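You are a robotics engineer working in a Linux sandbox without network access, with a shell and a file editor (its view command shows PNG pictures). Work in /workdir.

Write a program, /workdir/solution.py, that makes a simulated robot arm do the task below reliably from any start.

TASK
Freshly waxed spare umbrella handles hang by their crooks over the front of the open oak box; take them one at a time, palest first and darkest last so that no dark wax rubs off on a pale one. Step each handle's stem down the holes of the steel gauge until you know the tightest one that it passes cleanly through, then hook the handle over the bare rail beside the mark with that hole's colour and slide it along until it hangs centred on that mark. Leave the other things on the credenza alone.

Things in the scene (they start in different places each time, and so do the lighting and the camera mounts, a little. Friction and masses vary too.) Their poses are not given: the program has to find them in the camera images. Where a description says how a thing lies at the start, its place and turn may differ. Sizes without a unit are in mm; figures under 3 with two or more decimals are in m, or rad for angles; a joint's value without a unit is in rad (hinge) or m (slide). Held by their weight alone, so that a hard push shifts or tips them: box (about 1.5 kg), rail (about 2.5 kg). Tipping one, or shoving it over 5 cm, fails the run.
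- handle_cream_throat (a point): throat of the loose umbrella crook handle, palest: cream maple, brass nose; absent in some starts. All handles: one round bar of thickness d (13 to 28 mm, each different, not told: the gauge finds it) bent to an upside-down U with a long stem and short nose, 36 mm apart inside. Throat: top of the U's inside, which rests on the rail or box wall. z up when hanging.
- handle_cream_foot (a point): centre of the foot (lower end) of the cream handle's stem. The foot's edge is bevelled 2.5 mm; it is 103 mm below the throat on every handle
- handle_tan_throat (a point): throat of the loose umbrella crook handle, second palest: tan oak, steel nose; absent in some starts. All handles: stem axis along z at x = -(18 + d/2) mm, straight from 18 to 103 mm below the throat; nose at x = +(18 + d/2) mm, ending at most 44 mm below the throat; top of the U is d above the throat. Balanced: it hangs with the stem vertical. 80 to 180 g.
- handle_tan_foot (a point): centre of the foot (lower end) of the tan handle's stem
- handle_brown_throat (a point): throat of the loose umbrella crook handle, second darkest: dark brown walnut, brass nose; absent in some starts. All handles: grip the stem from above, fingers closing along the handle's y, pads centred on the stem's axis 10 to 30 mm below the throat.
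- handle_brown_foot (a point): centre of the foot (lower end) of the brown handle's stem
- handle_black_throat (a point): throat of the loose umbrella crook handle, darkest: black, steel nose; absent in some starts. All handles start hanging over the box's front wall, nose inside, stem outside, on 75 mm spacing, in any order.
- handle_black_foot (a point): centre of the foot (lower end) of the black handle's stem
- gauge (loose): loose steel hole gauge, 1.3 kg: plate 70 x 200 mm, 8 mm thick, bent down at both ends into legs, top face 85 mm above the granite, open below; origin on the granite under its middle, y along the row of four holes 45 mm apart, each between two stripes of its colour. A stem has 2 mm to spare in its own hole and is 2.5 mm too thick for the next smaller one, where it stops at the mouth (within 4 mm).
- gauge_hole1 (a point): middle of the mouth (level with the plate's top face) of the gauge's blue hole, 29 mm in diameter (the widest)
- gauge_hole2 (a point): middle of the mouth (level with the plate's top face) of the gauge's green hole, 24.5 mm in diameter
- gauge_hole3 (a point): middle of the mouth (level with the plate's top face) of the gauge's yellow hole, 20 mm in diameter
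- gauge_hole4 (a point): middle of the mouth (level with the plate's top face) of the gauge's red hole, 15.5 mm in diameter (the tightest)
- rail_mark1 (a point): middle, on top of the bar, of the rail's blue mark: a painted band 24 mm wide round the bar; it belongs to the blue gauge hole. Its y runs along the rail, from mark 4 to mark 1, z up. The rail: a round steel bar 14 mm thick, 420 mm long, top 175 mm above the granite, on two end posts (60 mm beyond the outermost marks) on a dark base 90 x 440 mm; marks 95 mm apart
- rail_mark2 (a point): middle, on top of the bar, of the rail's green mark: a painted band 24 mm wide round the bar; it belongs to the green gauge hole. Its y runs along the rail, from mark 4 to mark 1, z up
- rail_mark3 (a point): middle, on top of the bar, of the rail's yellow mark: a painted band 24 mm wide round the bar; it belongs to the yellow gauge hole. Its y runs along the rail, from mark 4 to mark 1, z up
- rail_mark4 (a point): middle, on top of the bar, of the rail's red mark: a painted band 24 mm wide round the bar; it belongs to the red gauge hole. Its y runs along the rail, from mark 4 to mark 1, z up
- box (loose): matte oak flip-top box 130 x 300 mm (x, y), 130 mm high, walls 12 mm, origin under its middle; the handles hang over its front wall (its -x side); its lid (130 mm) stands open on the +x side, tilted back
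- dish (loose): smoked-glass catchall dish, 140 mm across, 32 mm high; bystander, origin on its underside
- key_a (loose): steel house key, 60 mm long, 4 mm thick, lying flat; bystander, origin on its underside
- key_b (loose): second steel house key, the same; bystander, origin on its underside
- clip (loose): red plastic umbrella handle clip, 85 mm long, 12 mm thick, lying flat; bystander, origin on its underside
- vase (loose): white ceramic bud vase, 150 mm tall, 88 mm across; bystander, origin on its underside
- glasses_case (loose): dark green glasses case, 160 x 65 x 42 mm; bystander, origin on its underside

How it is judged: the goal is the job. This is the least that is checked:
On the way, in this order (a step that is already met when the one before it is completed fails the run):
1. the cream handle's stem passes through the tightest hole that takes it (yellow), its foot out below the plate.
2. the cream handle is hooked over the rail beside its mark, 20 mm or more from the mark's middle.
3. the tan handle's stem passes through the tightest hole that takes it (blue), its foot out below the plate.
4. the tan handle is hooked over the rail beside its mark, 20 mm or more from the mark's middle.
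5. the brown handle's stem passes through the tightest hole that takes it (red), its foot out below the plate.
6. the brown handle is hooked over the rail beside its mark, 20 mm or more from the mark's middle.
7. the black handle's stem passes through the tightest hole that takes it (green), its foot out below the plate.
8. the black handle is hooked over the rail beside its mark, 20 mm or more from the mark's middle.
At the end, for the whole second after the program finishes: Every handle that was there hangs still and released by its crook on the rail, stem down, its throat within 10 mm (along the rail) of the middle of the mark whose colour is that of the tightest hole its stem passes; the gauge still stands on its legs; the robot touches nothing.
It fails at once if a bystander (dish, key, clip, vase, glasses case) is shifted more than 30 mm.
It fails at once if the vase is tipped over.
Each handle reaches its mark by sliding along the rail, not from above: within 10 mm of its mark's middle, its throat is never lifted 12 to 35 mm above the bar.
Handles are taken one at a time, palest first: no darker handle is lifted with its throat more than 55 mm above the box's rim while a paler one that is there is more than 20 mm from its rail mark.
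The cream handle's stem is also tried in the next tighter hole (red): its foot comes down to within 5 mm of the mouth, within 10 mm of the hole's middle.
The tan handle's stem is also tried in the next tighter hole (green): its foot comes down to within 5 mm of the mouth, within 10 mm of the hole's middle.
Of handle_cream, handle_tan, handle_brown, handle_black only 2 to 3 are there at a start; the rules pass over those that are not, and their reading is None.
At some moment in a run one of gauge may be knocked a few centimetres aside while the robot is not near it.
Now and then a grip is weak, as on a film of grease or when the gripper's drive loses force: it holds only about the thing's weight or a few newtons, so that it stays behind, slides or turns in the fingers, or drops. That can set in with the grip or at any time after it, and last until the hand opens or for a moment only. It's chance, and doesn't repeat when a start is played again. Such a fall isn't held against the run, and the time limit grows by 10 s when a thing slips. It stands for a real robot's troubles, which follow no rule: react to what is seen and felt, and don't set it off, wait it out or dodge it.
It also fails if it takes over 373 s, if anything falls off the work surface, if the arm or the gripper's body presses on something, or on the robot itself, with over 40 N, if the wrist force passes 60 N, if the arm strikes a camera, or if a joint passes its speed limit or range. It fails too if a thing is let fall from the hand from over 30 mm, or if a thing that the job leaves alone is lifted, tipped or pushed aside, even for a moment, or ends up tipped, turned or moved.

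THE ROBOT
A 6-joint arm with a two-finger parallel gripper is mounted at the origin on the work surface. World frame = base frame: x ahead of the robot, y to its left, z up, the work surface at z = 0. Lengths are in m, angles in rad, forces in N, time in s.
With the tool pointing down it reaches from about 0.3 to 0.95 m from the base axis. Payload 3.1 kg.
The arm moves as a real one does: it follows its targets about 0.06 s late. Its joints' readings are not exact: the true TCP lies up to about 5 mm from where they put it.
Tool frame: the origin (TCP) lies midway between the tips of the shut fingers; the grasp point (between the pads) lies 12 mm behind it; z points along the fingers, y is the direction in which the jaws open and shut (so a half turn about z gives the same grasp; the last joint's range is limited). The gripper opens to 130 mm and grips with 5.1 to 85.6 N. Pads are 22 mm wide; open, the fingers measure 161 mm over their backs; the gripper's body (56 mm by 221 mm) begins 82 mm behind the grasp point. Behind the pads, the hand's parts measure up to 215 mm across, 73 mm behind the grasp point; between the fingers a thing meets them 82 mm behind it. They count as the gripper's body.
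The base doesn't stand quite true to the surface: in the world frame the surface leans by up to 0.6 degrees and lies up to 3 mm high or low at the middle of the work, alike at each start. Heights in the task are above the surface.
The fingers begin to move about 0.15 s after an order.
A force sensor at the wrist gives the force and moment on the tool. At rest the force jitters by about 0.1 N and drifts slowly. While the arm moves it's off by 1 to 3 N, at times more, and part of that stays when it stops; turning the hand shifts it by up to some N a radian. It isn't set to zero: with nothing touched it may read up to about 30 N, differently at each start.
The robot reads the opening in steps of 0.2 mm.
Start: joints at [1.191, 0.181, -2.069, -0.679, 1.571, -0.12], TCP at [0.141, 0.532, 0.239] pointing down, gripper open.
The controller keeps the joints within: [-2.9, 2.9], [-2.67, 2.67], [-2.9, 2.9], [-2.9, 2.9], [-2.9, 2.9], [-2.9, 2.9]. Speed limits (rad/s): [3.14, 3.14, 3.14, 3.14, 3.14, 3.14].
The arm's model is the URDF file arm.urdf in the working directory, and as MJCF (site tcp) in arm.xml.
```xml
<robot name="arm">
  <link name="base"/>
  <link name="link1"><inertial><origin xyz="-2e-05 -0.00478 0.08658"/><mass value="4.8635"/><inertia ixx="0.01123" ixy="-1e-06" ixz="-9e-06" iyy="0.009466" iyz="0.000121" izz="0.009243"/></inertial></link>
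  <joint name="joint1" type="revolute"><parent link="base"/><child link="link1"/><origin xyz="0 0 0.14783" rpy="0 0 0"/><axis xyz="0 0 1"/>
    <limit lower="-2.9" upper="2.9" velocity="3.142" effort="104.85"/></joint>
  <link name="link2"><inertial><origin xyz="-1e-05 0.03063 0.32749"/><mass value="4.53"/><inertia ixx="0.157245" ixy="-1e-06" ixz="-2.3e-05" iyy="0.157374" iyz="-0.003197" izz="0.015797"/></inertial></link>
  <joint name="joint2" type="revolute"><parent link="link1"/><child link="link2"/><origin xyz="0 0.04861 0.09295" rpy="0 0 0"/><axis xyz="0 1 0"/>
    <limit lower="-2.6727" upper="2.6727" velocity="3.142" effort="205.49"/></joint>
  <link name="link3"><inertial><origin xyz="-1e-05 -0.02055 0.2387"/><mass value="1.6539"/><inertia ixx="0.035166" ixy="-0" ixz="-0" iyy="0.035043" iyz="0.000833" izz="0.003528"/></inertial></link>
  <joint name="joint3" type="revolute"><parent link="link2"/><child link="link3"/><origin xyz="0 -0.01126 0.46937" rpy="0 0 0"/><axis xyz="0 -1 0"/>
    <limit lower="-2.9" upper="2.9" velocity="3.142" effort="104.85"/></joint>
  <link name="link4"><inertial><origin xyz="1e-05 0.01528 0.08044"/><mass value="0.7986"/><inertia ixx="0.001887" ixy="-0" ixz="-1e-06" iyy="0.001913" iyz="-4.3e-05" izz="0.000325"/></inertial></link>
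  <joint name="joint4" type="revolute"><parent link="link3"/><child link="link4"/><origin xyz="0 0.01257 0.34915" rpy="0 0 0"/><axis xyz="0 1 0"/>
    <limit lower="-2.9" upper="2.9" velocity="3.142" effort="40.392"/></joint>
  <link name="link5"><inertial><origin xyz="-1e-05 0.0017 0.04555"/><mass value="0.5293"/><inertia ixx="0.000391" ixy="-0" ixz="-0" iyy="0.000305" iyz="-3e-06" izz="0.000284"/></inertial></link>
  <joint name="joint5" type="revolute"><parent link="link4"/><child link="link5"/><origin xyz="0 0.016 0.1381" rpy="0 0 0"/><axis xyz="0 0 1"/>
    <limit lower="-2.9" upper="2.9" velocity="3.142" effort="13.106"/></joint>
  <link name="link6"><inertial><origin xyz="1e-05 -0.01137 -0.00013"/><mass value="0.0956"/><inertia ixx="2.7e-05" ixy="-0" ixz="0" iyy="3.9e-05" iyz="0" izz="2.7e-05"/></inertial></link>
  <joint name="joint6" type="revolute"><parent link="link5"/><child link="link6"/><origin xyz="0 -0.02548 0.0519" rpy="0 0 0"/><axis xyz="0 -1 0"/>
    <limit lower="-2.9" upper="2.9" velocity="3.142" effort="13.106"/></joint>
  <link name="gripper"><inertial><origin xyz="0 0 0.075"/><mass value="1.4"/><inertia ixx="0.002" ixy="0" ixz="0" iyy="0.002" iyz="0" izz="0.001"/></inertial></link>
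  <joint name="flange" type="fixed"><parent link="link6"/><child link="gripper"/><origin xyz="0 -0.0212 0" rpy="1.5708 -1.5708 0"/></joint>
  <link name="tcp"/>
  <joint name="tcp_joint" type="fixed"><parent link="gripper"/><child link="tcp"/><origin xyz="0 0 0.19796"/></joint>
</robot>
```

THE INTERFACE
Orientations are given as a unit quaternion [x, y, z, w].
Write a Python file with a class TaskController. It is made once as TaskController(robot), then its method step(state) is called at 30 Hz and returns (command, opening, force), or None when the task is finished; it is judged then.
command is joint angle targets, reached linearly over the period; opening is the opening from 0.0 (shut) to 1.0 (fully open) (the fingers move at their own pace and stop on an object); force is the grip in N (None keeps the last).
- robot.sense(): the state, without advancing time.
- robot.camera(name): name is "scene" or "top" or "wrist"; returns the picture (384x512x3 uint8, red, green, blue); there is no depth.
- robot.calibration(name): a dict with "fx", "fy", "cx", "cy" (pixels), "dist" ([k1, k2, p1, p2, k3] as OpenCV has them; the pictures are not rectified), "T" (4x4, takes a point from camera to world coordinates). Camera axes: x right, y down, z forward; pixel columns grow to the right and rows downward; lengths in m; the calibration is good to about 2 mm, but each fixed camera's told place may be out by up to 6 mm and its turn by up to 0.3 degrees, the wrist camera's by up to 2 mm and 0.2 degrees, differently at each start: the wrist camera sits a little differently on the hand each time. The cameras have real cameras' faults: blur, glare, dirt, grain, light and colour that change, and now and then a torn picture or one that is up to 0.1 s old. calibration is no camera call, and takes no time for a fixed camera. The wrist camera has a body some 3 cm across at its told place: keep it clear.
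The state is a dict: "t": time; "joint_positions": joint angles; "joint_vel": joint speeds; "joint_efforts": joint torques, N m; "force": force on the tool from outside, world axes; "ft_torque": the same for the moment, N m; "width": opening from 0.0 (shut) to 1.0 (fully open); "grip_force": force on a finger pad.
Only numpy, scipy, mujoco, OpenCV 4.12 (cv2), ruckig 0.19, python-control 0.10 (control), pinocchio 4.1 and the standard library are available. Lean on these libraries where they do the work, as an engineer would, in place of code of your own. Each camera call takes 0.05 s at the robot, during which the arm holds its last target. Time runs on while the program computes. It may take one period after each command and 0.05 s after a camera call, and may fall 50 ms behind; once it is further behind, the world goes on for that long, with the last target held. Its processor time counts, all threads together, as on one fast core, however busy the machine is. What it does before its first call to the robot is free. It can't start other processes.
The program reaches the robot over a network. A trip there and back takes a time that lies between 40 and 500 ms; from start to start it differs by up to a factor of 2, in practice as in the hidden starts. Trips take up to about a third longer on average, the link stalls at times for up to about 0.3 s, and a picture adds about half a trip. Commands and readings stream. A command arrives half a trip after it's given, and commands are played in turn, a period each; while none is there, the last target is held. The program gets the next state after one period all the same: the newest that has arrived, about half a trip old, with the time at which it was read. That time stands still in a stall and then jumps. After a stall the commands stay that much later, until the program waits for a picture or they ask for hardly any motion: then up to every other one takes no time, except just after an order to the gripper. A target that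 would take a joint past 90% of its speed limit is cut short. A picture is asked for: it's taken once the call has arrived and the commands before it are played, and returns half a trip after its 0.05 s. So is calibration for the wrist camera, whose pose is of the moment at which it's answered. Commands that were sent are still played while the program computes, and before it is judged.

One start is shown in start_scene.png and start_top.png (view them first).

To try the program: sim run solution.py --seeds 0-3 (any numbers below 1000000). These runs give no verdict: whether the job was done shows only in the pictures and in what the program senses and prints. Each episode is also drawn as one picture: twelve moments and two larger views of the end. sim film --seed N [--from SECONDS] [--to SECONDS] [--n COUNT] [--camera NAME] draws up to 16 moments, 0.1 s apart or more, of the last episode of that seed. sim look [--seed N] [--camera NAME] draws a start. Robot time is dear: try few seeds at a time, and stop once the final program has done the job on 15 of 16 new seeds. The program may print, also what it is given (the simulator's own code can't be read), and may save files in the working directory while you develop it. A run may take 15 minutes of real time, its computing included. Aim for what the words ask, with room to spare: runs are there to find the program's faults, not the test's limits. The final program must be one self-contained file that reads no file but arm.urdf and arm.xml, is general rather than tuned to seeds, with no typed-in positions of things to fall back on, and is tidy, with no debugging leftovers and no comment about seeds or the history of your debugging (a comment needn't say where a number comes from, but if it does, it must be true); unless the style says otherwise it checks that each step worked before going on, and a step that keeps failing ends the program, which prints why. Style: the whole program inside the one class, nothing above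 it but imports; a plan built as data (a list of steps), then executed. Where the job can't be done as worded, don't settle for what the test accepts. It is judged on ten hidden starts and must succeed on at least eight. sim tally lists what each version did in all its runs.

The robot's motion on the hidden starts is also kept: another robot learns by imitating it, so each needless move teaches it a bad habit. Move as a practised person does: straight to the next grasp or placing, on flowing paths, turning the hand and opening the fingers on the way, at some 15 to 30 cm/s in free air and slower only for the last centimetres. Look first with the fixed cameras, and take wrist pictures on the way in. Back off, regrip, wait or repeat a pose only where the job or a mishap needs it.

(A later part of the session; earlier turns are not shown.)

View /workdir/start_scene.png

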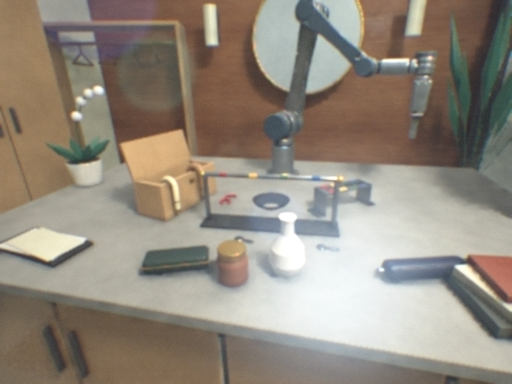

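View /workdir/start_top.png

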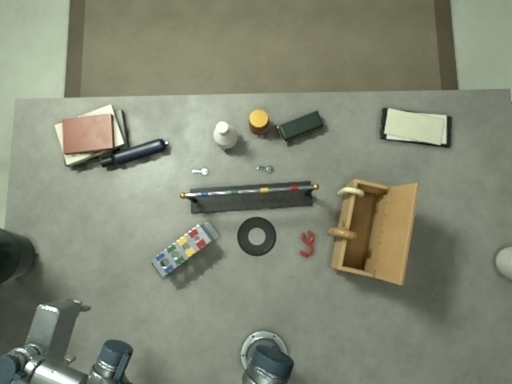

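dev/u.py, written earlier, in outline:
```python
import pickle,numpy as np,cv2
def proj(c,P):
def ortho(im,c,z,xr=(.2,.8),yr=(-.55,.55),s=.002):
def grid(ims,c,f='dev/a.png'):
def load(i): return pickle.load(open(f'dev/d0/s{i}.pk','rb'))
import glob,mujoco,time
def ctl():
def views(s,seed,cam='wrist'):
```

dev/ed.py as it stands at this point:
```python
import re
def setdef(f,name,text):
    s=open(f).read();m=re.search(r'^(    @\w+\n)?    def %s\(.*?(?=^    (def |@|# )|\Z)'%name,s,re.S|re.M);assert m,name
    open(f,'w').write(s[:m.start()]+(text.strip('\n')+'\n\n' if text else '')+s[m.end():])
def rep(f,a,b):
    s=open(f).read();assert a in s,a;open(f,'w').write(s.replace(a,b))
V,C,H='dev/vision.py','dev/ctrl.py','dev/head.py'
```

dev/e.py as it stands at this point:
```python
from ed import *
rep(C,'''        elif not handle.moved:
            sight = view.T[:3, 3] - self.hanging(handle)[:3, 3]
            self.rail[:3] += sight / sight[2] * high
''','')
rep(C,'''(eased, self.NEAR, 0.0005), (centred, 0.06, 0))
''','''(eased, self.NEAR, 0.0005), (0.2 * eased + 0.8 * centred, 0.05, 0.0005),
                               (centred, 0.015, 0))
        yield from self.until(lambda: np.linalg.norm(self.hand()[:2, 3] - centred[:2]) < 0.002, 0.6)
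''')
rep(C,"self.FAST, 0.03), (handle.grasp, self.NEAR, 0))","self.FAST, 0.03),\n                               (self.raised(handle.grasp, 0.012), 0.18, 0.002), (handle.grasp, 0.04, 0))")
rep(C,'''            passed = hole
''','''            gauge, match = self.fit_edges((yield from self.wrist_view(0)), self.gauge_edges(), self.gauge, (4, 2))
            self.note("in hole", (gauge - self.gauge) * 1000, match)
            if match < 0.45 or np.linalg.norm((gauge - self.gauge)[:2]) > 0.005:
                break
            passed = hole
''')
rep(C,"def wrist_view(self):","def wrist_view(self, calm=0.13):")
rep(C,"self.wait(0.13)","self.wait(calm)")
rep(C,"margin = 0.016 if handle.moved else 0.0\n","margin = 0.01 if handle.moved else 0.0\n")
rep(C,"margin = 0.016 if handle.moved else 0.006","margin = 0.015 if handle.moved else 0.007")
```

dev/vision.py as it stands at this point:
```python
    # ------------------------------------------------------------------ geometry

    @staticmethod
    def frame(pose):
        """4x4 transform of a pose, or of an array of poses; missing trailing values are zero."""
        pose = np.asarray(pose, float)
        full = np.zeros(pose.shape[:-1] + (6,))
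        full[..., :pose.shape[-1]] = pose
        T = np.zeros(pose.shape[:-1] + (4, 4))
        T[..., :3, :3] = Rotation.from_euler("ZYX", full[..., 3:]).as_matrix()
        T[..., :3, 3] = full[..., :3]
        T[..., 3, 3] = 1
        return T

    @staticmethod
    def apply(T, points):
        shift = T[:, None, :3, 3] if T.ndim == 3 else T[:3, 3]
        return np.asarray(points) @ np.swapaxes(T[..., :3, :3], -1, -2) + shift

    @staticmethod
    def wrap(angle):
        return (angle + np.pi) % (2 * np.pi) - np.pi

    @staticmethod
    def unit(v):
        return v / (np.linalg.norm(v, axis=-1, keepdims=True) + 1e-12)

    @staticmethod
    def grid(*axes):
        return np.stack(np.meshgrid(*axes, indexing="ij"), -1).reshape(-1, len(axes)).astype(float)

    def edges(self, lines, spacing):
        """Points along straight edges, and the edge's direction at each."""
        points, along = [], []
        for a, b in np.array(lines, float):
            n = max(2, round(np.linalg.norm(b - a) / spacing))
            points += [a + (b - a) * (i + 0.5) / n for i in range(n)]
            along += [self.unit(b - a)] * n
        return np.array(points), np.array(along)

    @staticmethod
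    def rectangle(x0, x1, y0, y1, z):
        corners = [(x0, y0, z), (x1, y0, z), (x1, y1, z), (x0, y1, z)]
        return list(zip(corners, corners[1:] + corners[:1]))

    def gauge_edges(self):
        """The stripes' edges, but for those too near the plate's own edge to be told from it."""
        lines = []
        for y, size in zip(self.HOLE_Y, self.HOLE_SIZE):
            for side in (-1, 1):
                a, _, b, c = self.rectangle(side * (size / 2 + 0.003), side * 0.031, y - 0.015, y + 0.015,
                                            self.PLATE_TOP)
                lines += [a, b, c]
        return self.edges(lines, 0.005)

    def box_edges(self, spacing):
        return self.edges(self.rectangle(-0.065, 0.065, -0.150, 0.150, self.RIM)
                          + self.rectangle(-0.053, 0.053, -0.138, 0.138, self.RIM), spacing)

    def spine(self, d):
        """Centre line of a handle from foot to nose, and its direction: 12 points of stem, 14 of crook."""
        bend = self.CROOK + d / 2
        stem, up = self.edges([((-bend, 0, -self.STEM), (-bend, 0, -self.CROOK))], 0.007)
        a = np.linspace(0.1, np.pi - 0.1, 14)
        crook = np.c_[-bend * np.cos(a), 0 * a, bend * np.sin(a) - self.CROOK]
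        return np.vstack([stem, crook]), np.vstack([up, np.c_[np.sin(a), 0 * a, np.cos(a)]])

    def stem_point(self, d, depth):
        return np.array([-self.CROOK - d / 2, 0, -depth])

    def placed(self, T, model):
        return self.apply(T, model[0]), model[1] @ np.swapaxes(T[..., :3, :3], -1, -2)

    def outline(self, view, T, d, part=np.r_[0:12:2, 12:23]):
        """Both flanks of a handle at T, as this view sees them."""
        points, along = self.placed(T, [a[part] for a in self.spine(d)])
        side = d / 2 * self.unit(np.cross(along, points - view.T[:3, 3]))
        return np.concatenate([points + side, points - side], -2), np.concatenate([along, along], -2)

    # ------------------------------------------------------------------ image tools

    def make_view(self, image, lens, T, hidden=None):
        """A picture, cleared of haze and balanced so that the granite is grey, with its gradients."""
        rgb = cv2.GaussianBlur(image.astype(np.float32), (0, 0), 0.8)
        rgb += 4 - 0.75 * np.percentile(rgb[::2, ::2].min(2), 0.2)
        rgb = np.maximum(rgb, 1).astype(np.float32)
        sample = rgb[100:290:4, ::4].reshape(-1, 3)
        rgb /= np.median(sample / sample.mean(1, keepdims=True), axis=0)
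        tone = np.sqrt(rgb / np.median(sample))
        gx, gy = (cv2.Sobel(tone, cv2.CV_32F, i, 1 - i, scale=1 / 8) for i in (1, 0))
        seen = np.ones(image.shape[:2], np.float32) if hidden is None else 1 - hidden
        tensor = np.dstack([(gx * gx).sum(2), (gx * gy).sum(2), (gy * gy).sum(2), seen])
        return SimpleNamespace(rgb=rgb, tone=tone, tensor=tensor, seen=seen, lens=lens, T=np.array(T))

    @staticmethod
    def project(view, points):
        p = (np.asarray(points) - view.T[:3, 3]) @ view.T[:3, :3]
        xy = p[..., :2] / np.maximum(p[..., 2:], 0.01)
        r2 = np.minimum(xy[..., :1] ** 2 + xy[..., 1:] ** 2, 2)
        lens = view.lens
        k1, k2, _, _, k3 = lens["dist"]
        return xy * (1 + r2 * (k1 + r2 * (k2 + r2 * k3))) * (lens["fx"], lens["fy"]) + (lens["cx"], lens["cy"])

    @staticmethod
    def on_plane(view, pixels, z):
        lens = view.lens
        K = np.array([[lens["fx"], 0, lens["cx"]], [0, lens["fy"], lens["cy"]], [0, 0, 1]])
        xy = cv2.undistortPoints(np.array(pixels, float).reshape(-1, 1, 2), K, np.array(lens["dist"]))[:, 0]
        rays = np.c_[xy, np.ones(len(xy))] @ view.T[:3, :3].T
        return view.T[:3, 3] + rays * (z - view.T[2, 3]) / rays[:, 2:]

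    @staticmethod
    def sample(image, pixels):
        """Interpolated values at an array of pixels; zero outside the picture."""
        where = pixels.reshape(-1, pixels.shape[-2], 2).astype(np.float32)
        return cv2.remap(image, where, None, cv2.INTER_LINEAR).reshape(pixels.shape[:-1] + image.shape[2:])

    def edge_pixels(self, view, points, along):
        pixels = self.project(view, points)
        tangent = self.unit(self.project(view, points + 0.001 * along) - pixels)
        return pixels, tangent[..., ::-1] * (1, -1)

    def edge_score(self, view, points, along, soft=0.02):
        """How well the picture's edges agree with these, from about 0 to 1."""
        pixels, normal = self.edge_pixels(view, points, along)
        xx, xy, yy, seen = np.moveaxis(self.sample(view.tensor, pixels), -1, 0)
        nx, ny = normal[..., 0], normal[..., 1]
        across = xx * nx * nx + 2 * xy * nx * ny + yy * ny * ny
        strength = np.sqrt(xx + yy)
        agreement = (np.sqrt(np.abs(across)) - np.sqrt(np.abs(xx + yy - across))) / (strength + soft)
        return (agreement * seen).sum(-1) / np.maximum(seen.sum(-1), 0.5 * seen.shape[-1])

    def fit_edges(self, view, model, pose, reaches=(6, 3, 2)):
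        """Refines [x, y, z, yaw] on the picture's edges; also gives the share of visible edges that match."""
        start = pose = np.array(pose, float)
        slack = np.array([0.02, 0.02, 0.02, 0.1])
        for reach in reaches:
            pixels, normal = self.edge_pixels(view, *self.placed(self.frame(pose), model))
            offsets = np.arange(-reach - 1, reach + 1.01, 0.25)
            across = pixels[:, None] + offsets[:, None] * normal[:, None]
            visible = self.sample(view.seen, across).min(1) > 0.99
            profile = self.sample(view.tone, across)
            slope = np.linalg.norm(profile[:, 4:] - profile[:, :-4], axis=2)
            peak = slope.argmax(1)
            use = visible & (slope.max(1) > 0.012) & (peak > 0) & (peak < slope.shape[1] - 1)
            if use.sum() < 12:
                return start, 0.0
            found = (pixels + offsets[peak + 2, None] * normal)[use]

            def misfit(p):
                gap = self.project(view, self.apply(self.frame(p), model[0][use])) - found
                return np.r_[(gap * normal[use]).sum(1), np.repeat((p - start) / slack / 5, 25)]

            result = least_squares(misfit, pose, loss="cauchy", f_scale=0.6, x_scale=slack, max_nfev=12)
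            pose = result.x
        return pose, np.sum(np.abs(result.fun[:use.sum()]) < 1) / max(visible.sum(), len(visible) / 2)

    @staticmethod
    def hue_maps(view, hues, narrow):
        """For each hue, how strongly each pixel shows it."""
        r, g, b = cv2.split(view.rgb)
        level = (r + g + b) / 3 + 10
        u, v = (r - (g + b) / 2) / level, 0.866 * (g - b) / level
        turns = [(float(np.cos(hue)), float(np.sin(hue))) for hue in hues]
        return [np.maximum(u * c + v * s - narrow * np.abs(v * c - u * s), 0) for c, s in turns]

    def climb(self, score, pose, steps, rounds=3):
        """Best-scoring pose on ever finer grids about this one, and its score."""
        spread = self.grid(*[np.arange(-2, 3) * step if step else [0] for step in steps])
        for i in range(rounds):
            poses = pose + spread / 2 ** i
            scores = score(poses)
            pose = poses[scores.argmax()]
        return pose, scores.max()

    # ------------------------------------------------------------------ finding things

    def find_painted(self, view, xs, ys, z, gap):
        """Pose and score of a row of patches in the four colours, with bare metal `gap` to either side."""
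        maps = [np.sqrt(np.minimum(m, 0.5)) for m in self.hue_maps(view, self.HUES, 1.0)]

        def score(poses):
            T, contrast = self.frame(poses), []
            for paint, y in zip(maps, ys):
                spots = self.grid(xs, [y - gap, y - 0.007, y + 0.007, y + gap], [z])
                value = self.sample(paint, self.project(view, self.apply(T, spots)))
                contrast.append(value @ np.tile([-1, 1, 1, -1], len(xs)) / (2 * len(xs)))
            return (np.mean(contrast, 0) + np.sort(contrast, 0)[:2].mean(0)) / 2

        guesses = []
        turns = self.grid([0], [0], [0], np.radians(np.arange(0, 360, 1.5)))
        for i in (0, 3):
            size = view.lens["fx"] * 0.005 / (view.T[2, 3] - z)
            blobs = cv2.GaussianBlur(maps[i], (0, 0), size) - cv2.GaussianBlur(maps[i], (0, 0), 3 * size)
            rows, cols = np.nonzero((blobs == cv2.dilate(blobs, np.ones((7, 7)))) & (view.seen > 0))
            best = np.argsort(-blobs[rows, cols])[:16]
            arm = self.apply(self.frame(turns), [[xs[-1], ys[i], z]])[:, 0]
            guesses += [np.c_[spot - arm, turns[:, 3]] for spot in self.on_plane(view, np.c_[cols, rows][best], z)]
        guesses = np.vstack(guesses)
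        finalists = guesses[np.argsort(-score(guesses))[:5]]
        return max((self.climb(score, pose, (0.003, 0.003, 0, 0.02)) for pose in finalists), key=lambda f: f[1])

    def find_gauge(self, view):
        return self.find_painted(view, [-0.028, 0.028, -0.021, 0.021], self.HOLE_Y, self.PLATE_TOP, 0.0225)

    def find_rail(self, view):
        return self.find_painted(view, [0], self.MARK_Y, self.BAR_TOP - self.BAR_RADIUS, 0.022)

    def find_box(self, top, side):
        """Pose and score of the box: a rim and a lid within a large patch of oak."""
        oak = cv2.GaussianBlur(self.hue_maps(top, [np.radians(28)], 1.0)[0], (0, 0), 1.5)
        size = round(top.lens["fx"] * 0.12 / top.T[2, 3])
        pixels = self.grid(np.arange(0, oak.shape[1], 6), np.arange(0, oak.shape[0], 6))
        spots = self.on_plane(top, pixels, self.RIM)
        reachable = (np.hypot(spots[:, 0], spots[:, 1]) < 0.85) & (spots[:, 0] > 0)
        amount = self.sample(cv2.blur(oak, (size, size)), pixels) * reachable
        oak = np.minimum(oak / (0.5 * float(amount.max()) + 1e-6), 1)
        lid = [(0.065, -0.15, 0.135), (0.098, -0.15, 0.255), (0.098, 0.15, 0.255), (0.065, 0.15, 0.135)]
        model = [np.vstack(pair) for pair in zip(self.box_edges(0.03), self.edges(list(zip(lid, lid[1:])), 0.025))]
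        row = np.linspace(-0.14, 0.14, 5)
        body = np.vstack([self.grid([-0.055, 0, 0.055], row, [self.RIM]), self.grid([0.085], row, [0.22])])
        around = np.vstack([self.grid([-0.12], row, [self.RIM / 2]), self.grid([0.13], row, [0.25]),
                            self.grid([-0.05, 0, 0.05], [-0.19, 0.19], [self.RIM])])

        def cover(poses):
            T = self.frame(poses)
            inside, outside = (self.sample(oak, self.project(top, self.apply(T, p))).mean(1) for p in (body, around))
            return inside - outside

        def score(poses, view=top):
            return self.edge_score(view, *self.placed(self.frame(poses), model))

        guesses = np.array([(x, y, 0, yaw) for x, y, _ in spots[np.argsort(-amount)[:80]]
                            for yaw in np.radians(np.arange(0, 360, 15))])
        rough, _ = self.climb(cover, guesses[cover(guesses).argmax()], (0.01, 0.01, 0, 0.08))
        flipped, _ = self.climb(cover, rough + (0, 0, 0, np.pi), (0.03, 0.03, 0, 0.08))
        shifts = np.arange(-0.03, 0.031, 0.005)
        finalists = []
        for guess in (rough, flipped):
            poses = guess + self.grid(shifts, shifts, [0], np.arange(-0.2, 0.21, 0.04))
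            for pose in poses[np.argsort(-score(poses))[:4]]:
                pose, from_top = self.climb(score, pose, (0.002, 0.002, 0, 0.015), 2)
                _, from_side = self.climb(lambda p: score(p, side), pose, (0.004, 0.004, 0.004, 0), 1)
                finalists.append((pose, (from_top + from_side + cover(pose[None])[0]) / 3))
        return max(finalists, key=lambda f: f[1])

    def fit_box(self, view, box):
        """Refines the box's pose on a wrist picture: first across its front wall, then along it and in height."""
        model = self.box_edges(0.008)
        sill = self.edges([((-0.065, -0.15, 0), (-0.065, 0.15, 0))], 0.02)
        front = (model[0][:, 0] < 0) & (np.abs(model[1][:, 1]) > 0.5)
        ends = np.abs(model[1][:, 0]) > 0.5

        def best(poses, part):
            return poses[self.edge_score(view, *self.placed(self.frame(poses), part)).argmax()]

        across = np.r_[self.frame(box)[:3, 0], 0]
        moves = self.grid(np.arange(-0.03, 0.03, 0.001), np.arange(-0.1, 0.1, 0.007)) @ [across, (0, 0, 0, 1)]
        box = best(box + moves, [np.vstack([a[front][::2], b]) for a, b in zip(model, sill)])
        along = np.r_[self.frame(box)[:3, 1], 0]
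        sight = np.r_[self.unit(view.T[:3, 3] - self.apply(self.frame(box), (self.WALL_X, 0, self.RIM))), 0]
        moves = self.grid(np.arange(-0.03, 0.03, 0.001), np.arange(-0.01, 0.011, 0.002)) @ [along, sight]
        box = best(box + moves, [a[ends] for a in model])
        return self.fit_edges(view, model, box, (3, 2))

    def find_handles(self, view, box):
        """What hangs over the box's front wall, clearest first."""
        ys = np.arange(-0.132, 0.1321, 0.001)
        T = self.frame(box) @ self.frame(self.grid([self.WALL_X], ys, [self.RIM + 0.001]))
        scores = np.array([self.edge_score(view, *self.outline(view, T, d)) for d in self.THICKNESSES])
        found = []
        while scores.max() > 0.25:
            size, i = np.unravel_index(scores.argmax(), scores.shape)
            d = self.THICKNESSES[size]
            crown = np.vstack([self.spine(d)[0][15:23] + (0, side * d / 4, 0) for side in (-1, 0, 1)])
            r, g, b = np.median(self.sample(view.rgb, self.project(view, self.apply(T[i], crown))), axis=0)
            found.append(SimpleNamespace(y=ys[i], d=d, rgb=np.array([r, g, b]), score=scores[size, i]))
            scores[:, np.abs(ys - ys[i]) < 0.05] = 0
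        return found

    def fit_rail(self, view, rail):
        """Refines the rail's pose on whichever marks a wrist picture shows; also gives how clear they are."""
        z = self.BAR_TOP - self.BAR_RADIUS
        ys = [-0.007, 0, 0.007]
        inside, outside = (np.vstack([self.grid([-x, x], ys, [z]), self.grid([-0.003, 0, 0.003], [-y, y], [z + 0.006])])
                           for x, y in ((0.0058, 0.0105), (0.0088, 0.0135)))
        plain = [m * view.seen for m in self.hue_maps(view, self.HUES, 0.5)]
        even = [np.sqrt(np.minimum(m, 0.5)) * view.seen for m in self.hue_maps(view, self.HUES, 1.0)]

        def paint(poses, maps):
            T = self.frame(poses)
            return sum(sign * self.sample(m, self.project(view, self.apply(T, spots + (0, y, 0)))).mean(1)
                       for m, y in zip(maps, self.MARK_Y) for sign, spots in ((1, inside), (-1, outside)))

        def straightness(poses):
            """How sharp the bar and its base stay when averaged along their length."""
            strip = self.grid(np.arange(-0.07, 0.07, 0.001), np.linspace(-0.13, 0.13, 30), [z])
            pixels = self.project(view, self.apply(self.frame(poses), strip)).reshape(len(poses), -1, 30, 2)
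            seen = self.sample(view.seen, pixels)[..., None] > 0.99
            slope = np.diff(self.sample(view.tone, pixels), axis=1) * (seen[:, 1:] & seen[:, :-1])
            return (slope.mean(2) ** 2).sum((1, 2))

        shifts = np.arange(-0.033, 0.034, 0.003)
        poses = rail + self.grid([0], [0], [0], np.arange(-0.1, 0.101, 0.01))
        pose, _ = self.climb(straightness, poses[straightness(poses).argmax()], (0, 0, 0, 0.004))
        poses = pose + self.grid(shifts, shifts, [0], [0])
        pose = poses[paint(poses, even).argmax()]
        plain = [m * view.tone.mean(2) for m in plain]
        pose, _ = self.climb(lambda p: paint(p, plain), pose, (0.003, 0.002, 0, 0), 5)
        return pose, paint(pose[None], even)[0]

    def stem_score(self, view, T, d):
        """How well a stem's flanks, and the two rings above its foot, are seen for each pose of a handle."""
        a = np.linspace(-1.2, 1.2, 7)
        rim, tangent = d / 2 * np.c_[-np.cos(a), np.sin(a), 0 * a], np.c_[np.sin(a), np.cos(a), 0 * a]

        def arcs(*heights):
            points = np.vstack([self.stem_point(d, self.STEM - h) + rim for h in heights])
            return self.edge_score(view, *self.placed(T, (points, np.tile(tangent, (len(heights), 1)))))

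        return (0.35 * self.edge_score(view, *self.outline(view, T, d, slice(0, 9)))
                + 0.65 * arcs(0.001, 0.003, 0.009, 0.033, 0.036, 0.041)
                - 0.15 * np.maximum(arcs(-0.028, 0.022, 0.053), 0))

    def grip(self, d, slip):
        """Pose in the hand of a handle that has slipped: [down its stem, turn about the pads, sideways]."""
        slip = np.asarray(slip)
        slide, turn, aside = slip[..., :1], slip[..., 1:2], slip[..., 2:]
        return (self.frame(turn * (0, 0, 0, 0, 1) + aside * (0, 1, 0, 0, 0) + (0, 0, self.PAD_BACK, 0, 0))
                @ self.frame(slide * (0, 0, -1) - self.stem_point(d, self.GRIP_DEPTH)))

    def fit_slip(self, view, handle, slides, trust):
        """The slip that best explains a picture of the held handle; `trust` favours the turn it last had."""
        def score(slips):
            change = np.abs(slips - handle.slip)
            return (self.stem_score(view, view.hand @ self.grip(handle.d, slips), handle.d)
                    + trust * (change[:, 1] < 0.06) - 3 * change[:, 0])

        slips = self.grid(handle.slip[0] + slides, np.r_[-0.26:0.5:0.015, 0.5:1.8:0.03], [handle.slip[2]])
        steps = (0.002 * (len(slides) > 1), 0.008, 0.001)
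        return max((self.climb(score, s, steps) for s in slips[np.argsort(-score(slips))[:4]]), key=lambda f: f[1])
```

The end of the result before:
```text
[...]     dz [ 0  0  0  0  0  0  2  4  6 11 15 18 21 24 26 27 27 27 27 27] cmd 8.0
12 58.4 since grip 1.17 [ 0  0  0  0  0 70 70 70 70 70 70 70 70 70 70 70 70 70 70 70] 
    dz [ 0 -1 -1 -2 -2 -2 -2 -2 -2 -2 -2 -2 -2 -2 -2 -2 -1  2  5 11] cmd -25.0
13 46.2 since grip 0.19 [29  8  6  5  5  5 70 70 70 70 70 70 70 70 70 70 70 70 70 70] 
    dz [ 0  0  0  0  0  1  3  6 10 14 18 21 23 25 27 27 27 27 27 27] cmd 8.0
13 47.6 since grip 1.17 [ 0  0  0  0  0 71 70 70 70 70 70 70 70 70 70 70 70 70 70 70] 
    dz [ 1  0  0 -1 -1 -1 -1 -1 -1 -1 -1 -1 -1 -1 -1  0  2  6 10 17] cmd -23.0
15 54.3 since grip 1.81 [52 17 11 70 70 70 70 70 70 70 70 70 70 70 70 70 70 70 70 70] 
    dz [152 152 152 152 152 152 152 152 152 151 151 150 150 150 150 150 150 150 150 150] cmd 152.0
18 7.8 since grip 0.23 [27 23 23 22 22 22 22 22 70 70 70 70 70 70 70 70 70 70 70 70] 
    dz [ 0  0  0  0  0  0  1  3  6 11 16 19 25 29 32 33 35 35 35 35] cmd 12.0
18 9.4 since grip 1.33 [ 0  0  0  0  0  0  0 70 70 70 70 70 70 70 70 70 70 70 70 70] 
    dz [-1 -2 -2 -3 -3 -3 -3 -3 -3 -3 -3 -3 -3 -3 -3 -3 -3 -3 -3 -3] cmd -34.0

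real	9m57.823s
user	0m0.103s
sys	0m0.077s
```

```bash
cd /workdir; python - <<'E'
import sys;sys.path.append('dev')
from u import *
s=ctl();A=[]
for c,n in(('top',2),('scene',1),('wrist',3)):
    for v in list(views(s,13,c))[:n]:
        A.append(v.im);print(c,s.find_gauge(v))
grid(A,3)
for k,a,b in((15,75.4,77.8),(18,50.3,52.4),(18,73,75.4)):
  L=pickle.load(open(f'dev/r/s{k}.pk','rb'))[3];L=L[(L[:,0]>a-.5)&(L[:,0]<b)]
  print(np.c_[L[:,0],L[:,1:4]-L[0,1:4],L[:,7:9],L[:,9:12]*1e3,L[:,15:18]*1e3][12::5].round(1))
E
```

View /workdir/dev/a.png

```text
top (array([ 0.2359,  0.835 , -0.    ,  4.4006]), np.float64(0.10175917773449328))
top (array([ 0.5314,  0.363 , -0.    ,  0.5124]), np.float64(0.10029863682575524))
scene (array([0.5016, 0.3544, 0.    , 0.2494]), np.float64(0.1586363517853897))
wrist (array([ 0.6536, -0.2726,  0.    ,  4.4682]), np.float64(0.07954575814073905))
wrist (array([0.2335, 0.7065, 0.    , 5.226 ]), np.float64(0.04436275642365217))
wrist (array([0.5262, 0.3593, 0.    , 0.4651]), np.float64(0.1825512475334108))
[[ 75.3  -0.3  -0.1   0.7  21.5  70.  622.5  10.8 152.6 622.5  11.  154.2]
 [ 75.5  -2.1   0.    6.7  21.5  70.  622.5  10.8 152.3 623.1  10.8 153.9]
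 [ 75.7  -3.    0.3   9.8  21.5  70.  622.5  11.8 154.7 623.4  10.5 153.7]
 [ 75.8   0.1  -0.4   7.9  21.5  70.  622.3  19.6 154.7 623.3  10.5 153.8]
 [ 76.   -1.4  -3.3   9.2  21.5  70.  622.2  27.9 154.7 622.9  11.5 153.7]
 [ 76.2  -0.4  -2.4   9.5  21.5  70.  622.   35.9 154.7 622.7  19.9 153.7]
 [ 76.3  -0.5  -1.9   9.1  21.5  70.  621.9  39.  154.7 622.5  28.2 153.7]
 [ 76.5   0.   -1.7   8.4  21.5  70.  621.9  41.5 154.7 622.3  32.7 153.8]
 [ 76.7  -0.1  -1.9   7.8  21.5  70.  621.8  43.7 154.7 622.2  35.  153.8]
 [ 76.8  -0.2  -1.6   7.3  21.5  70.  621.8  43.8 154.7 622.1  37.6 153.9]
 [ 77.   -0.1  -1.7   7.2  21.5  70.  621.8  43.8 154.7 622.1  38.2 153.9]
 [ 77.2   0.   -1.8   7.4  21.5  70.  621.8  43.8 154.7 622.1  38.2 153.9]
 [ 77.3   0.   -1.8   7.2  21.5  70.  621.8  43.8 154.7 622.1  38.2 153.9]
 [ 77.5  -0.   -2.    7.1  21.5  70.  621.8  43.8 154.7 622.1  38.2 153.9]
 [ 77.7  -0.2  -0.8   1.1  25.    0.  621.8  43.8 154.7 621.8  38.5 153.5]]
[[  50.2   -0.7    0.1   -0.1   12.5   69.9  718.1 -119.   150.2  718.2 -118.8  152.9]
 [  50.4   -2.1    1.1    5.4   12.5   69.8  718.1 -119.   149.4  718.7 -119.1  152.6]
 [  50.6   -3.8    1.    10.7   12.5   69.8  718.1 -119.   152.8  719.2 -119.4  152.4]
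 [  50.7   -4.1    1.5   11.9   12.5   69.8  718.2 -124.4  153.3  719.5 -119.5  152.4]
 [  50.9    0.     2.     8.8   12.5   69.8  718.2 -132.7  153.3  718.7 -119.5  152.4]
 [  51.1    0.6    0.8    3.5   12.5   69.8  718.3 -141.1  153.3  717.9 -125.8  152.6]
 [  51.2    1.6    0.3    2.    12.5   69.8  718.4 -146.1  153.3  717.7 -134.7  152.6]
 [  51.4    0.4   -0.4    1.    12.5   69.9  718.4 -148.6  153.3  717.8 -142.4  152.6]
 [  51.6   -0.4    0.5    0.2   12.5   69.9  718.4 -151.1  153.3  717.6 -148.7  152.7]
 [  51.7   -0.3    0.6   -0.2   12.5   69.9  718.4 -152.   153.3  717.7 -150.5  152.8]
 [  51.9    0.1    0.1   -0.1   12.5   69.9  718.4 -152.   153.3  718.5 -150.5  153. ]
 [  52.1    0.1    0.4   -0.2   12.9   18.2  718.4 -152.   153.3  718.6 -150.6  153.1]
 [  52.2   -0.1    0.     1.    43.3    0.   718.4 -152.   155.6  718.7 -151.4  153.4]
 [  52.4   -0.2   -0.     1.    46.3    0.   718.4 -152.   176.9  718.6 -151.8  153.3]]
[[ 72.9  -0.3  -0.2   0.9  21.5  70.  720.6   4.  150.5 720.6   4.2 152.7]
 [ 73.1  -2.8   0.1   5.5  21.5  70.  720.6   4.  150.2 721.1   4.1 152.5]
 [ 73.3  -4.2  -0.   10.3  21.5  70.  720.6   4.3 153.2 721.7   4.  152.3]
 [ 73.4  -4.    0.2  10.1  21.5  70.  720.5  11.1 153.2 721.7   4.  152.3]
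 [ 73.6   0.3  -0.1   7.7  21.5  70.  720.5  19.5 153.2 721.1   3.9 152.2]
 [ 73.8  -1.   -2.9   9.3  21.5  70.  720.4  27.7 153.2 720.9   8.1 152.2]
 [ 73.9  -0.8  -2.6   8.8  21.5  70.  720.4  31.7 153.2 720.7  16.3 152.2]
 [ 74.1  -1.1  -1.3   8.2  21.5  70.  720.4  34.2 153.2 720.5  24.2 152.2]
 [ 74.3  -1.6  -1.6   8.   21.5  70.  720.3  36.7 153.2 720.4  27.3 152.2]
 [ 74.4  -2.   -2.2   7.2  21.5  70.  720.3  37.  153.2 720.4  29.8 152.3]
 [ 74.6  -1.2  -1.5   7.2  21.5  70.  720.3  37.  153.2 720.3  32.  152.3]
 [ 74.8  -1.1  -1.8   7.2  21.5  70.  720.3  37.  153.2 720.3  32.1 152.3]
 [ 74.9  -1.2  -1.6   7.2  21.5  70.  720.3  37.  153.2 720.3  32.1 152.3]
 [ 75.1  -1.4  -1.5   7.1  21.5  70.  720.3  37.  153.2 720.3  32.1 152.3]
 [ 75.3  -1.5  -1.7   7.4  21.5  70.  720.3  37.  153.2 720.3  32.1 152.3]]
```

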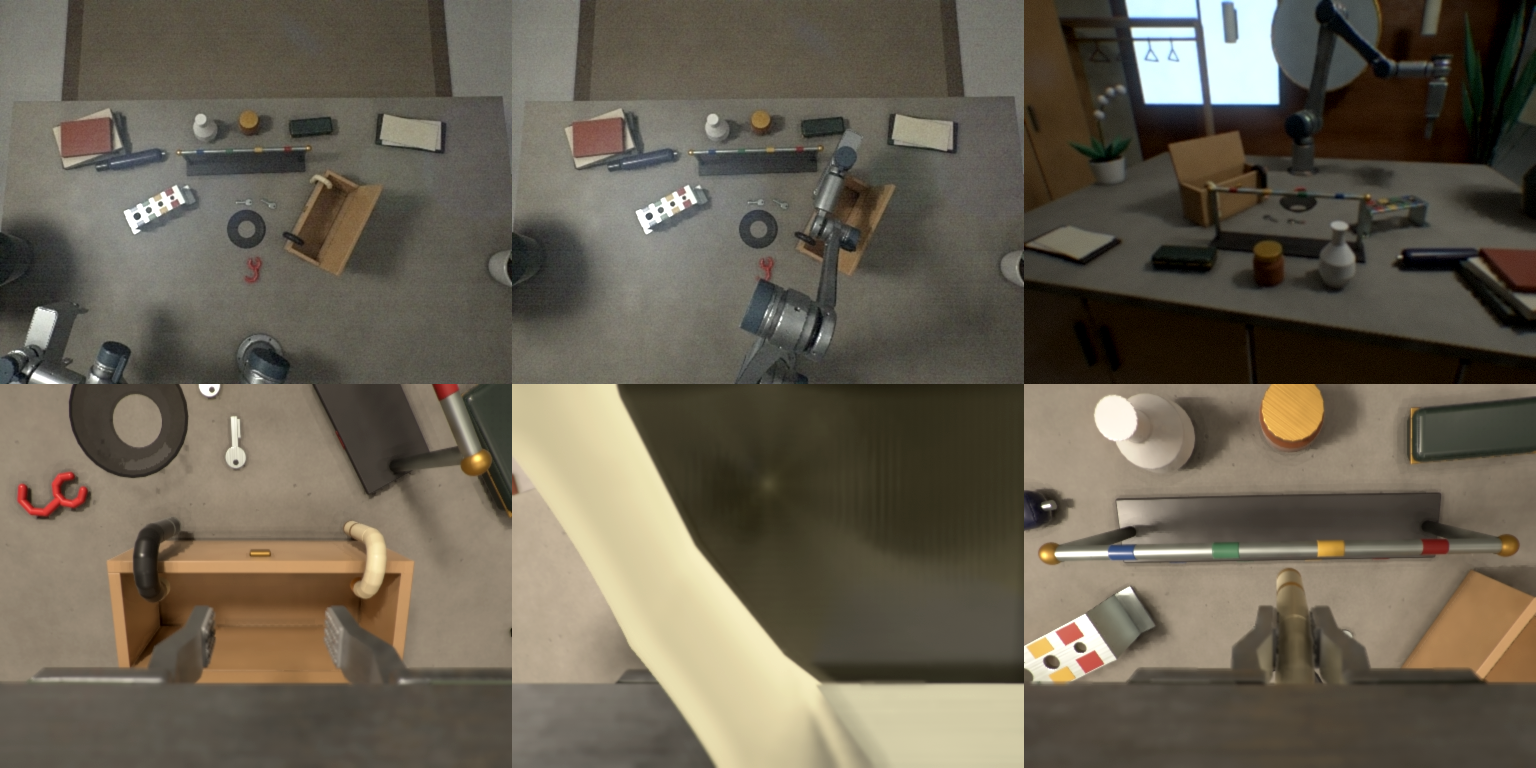

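```bash
cd /workdir; mkdir -p dev/l; time (for s in $(seq 500 559); do f=$(sim look --seed $s --camera top | awk '{print $2}'); mv $f dev/l/t$s.png; done)
cat > dev/e.py <<'E'
from ed import *
setdef(V,'find_painted','''
    def find_painted(self, view, xs, ys, z, gap, model):
        """Pose and score of a row of patches in the four colours, with bare metal `gap` to either side.

        A patch shows its hue, and is darker than the metal in the colour channel that its paint absorbs.
        """
        maps = [np.dstack([np.sqrt(np.minimum(hue, 0.5)), -np.log(view.rgb[..., channel])])
                for hue, channel in zip(self.hue_maps(view, self.HUES, 1.0), (0, 0, 2, 2))]

        def paint(poses):
            T, contrast = self.frame(poses), []
            for signs, y in zip(maps, ys):
                spots = self.grid([y, y - gap, y + gap], xs, [z])[:, [1, 0, 2]]
                value = self.sample(signs, self.project(view, self.apply(T, spots))).reshape(len(T), 3, -1, 2)
                rise = np.clip(value[:, 0] - value[:, 1:].max(1), -0.5, 0.6)
                contrast.append(rise.mean(1) @ (1, 0.6))
            return (np.mean(contrast, 0) + np.sort(contrast, 0)[:2].mean(0)) / 2

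        def score(poses):
            return paint(poses) + 0.5 * self.edge_score(view, *self.placed(self.frame(poses), model))

        finalists = []
        turns = self.grid([0], [0], [0], np.radians(np.arange(0, 360, 1.5)))
        for i in (0, 2, 3):
            size = view.lens["fx"] * 0.005 / (view.T[2, 3] - z)
            hue = maps[i][..., 0]
            blobs = cv2.GaussianBlur(hue, (0, 0), size) - cv2.GaussianBlur(hue, (0, 0), 3 * size)
            rows, cols = np.nonzero(blobs == cv2.dilate(blobs, np.ones((7, 7))))
            spots = self.on_plane(view, np.c_[cols, rows], z)
            best = np.argsort(-blobs[rows, cols] * view.seen[rows, cols] * self.reachable(spots))[:16]
            arm = self.apply(self.frame(turns), [[xs[-1], ys[i], z]])[:, 0]
            guesses = np.vstack([np.c_[spot - arm, turns[:, 3]] for spot in spots[best]])
            finalists += list(guesses[np.argsort(-paint(guesses))[:3]])
        return max((self.climb(score, pose, (0.003, 0.003, 0, 0.02), 2) for pose in finalists), key=lambda f: f[1])
''')
rep(V,"[-0.028, 0.028, -0.021, 0.021], self.HOLE_Y, self.PLATE_TOP, 0.0225)","[-0.024, 0.024], self.HOLE_Y, self.PLATE_TOP, 0.0225,\n                                 [part[::3] for part in self.gauge_edges()])")
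setdef(V,'find_rail','''
    def find_rail(self, view):
        base = self.edges(self.rectangle(-0.045, 0.045, -0.22, 0.22, 0.008), 0.03)
        return self.find_painted(view, [0], self.MARK_Y, self.BAR_TOP - self.BAR_RADIUS, 0.022, base)
''')
rep(V,'''        reachable = (np.hypot(spots[:, 0], spots[:, 1]) < 0.85) & (spots[:, 0] > 0)
''','')
rep(V,"pixels) * reachable","pixels) * self.reachable(spots)")
rep(V,'''    def edges(self''','''    @staticmethod
    def reachable(points):
        return (np.abs(np.hypot(points[:, 0], points[:, 1]) - 0.58) < 0.3) & (points[:, 0] > 0)

    def edges(self''')
E
python dev/e.py; cat > dev/det.py <<'E'
from u import *
import sys
s=ctl();R=[];A=[]
I=[(f'd{i}',load(i)['top'],load(i)['top_c']) for i in range(12)]
for f in sorted(glob.glob('dev/r/s*.pk')):
    l,_,P,_=pickle.load(open(f,'rb'));I.append((f[6:-3],P[0][1],l['top']))
I+=[(f[6:-4],cv2.imread(f)[...,::-1].copy(),I[4][2]) for f in sorted(glob.glob('dev/l/t*'))]
for n,im,c in I:
    v=s.make_view(im,c,c['T']);v.im=im;t=time.process_time();g,r=s.find_gauge(v),s.find_rail(v);t=time.process_time()-t
    im2=im.copy()
    for p,P in((g[0],s.grid([-.05,.05],[-.12,.12],[.085])),(r[0],s.grid([-.05,.05],[-.24,.24],[0,.17]))):
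        cv2.fillConvexPoly(im2,cv2.convexHull(s.project(v,s.apply(s.frame(p),P)).astype('i4')),np.median(im[150:300].reshape(-1,3),0).tolist())
    w=s.make_view(im2,c,c['T']);b=s.find_box(v,v);R.append((g[1],r[1],s.find_gauge(w)[1],s.find_rail(w)[1],b[1],t))
    A.append(cv2.putText(zoom(v,1,90,125,450,325,s,s.apply(s.frame(g[0]),s.grid([-.05,.05],s.HOLE_Y,[.085])),s.apply(s.frame(r[0]),s.grid([0],s.MARK_Y,[.17])),s.apply(s.frame(b[0]),s.grid([-.059],[-.15,-.05,.05,.15],[.13]))),n,(3,15),0,.5,(0,255,0)))
R=np.array(R)
for k in(0,1,4):print([(I[i][0],float(R[i,k].round(2))) for i in np.argsort(R[:,k])[:8]],np.median(R[:,k]))
print('false',np.sort(R[:,2])[-5:],np.sort(R[:,3])[-5:],R[:,5].mean())
grid([A[i] for k in(0,1,4) for i in np.argsort(R[:,k])[:8]],4)
E
OMP_NUM_THREADS=1 python dev/det.py
```

View /workdir/dev/a.png

```text
[('t550', 0.45), ('s13', 0.54), ('t521', 0.62), ('t528', 0.62), ('t534', 0.62), ('t525', 0.64), ('t512', 0.65), ('s18', 0.67)] 0.8408414175850322
[('d11', 0.47), ('t507', 0.66), ('t534', 0.72), ('t526', 0.73), ('t505', 0.77), ('t518', 0.77), ('t539', 0.77), ('t553', 0.77)] 0.984198423392544
[('t553', 0.25), ('t519', 0.49), ('s11', 0.58), ('t559', 0.58), ('s18', 0.59), ('t534', 0.59), ('t510', 0.6), ('s10', 0.6)] 0.642416332018225
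false [0.2105 0.2566 0.2584 0.3026 0.311 ] [0.35   0.3726 0.3822 0.4006 0.4248] 0.37367603809782607

real	6m29.364s
user	0m3.732s
sys	0m1.156s
```

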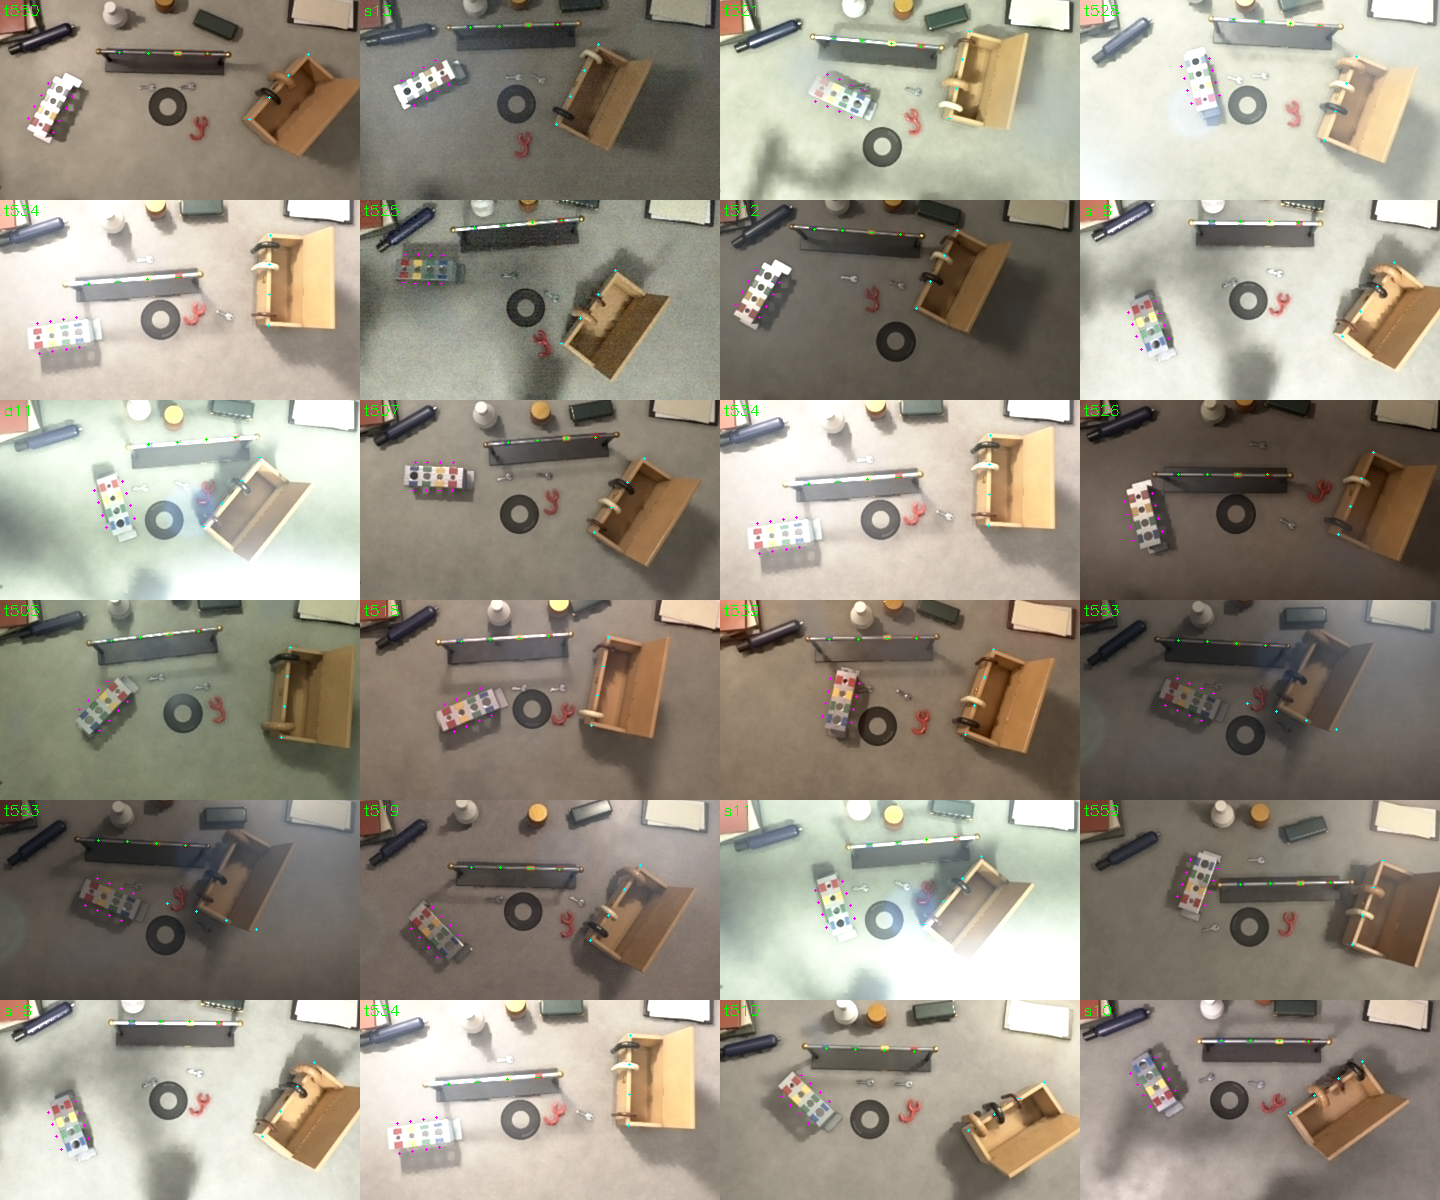

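```bash
cd /workdir; cat > dev/e.py <<'E'
from ed import *
rep(V,'''        oak = cv2.GaussianBlur(self.hue_maps(top, [np.radians(28)], 1.0)[0], (0, 0), 1.5)
        size = round(top.lens["fx"] * 0.12 / top.T[2, 3])
''','''        size = round(top.lens["fx"] * 0.12 / top.T[2, 3])
        warmth = -np.diff(cv2.GaussianBlur(top.tone, (0, 0), 1.5), axis=2)
        warmth = cv2.morphologyEx(warmth, cv2.MORPH_TOPHAT, np.ones((2 * size, 2 * size)))
        oak = np.maximum(warmth - np.median(warmth[::4, ::4], axis=(0, 1)), 0).min(2)
''')
E
python dev/e.py; cat > dev/det2.py <<'E'
exec(open('dev/det.py').read().split('for n,im,c in I')[0])
for n,im,c in I:
    v=s.make_view(im,c,c['T']);v.im=im;b=s.find_box(v,v);R.append((b[1],b[0][3]%6.283))
    A.append(cv2.putText(zoom(v,1,90,125,450,325,s,s.apply(s.frame(b[0]),s.box_edges(.03)[0])),n,(3,15),0,.5,(0,255,0)))
R=np.array(R);o=np.argsort(R[:,0]);print([(I[i][0],R[i].round(2)) for i in o[:8]],np.sort(R[:,1])[[0,1,-2,-1]]);grid([A[i] for i in o[:12]],4)
E
OMP_NUM_THREADS=1 python dev/det2.py
```

View /workdir/dev/a.png

```text
[('t553', array([0.45, 4.22])), ('s11', array([0.56, 3.99])), ('t519', array([0.56, 4.11])), ('t531', array([0.58, 4.61])), ('t545', array([0.58, 4.65])), ('t534', array([0.59, 4.65])), ('t528', array([0.6 , 4.32])), ('s18', array([0.61, 4.09]))] [3.6852 3.6952 4.8367 4.8417]
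```

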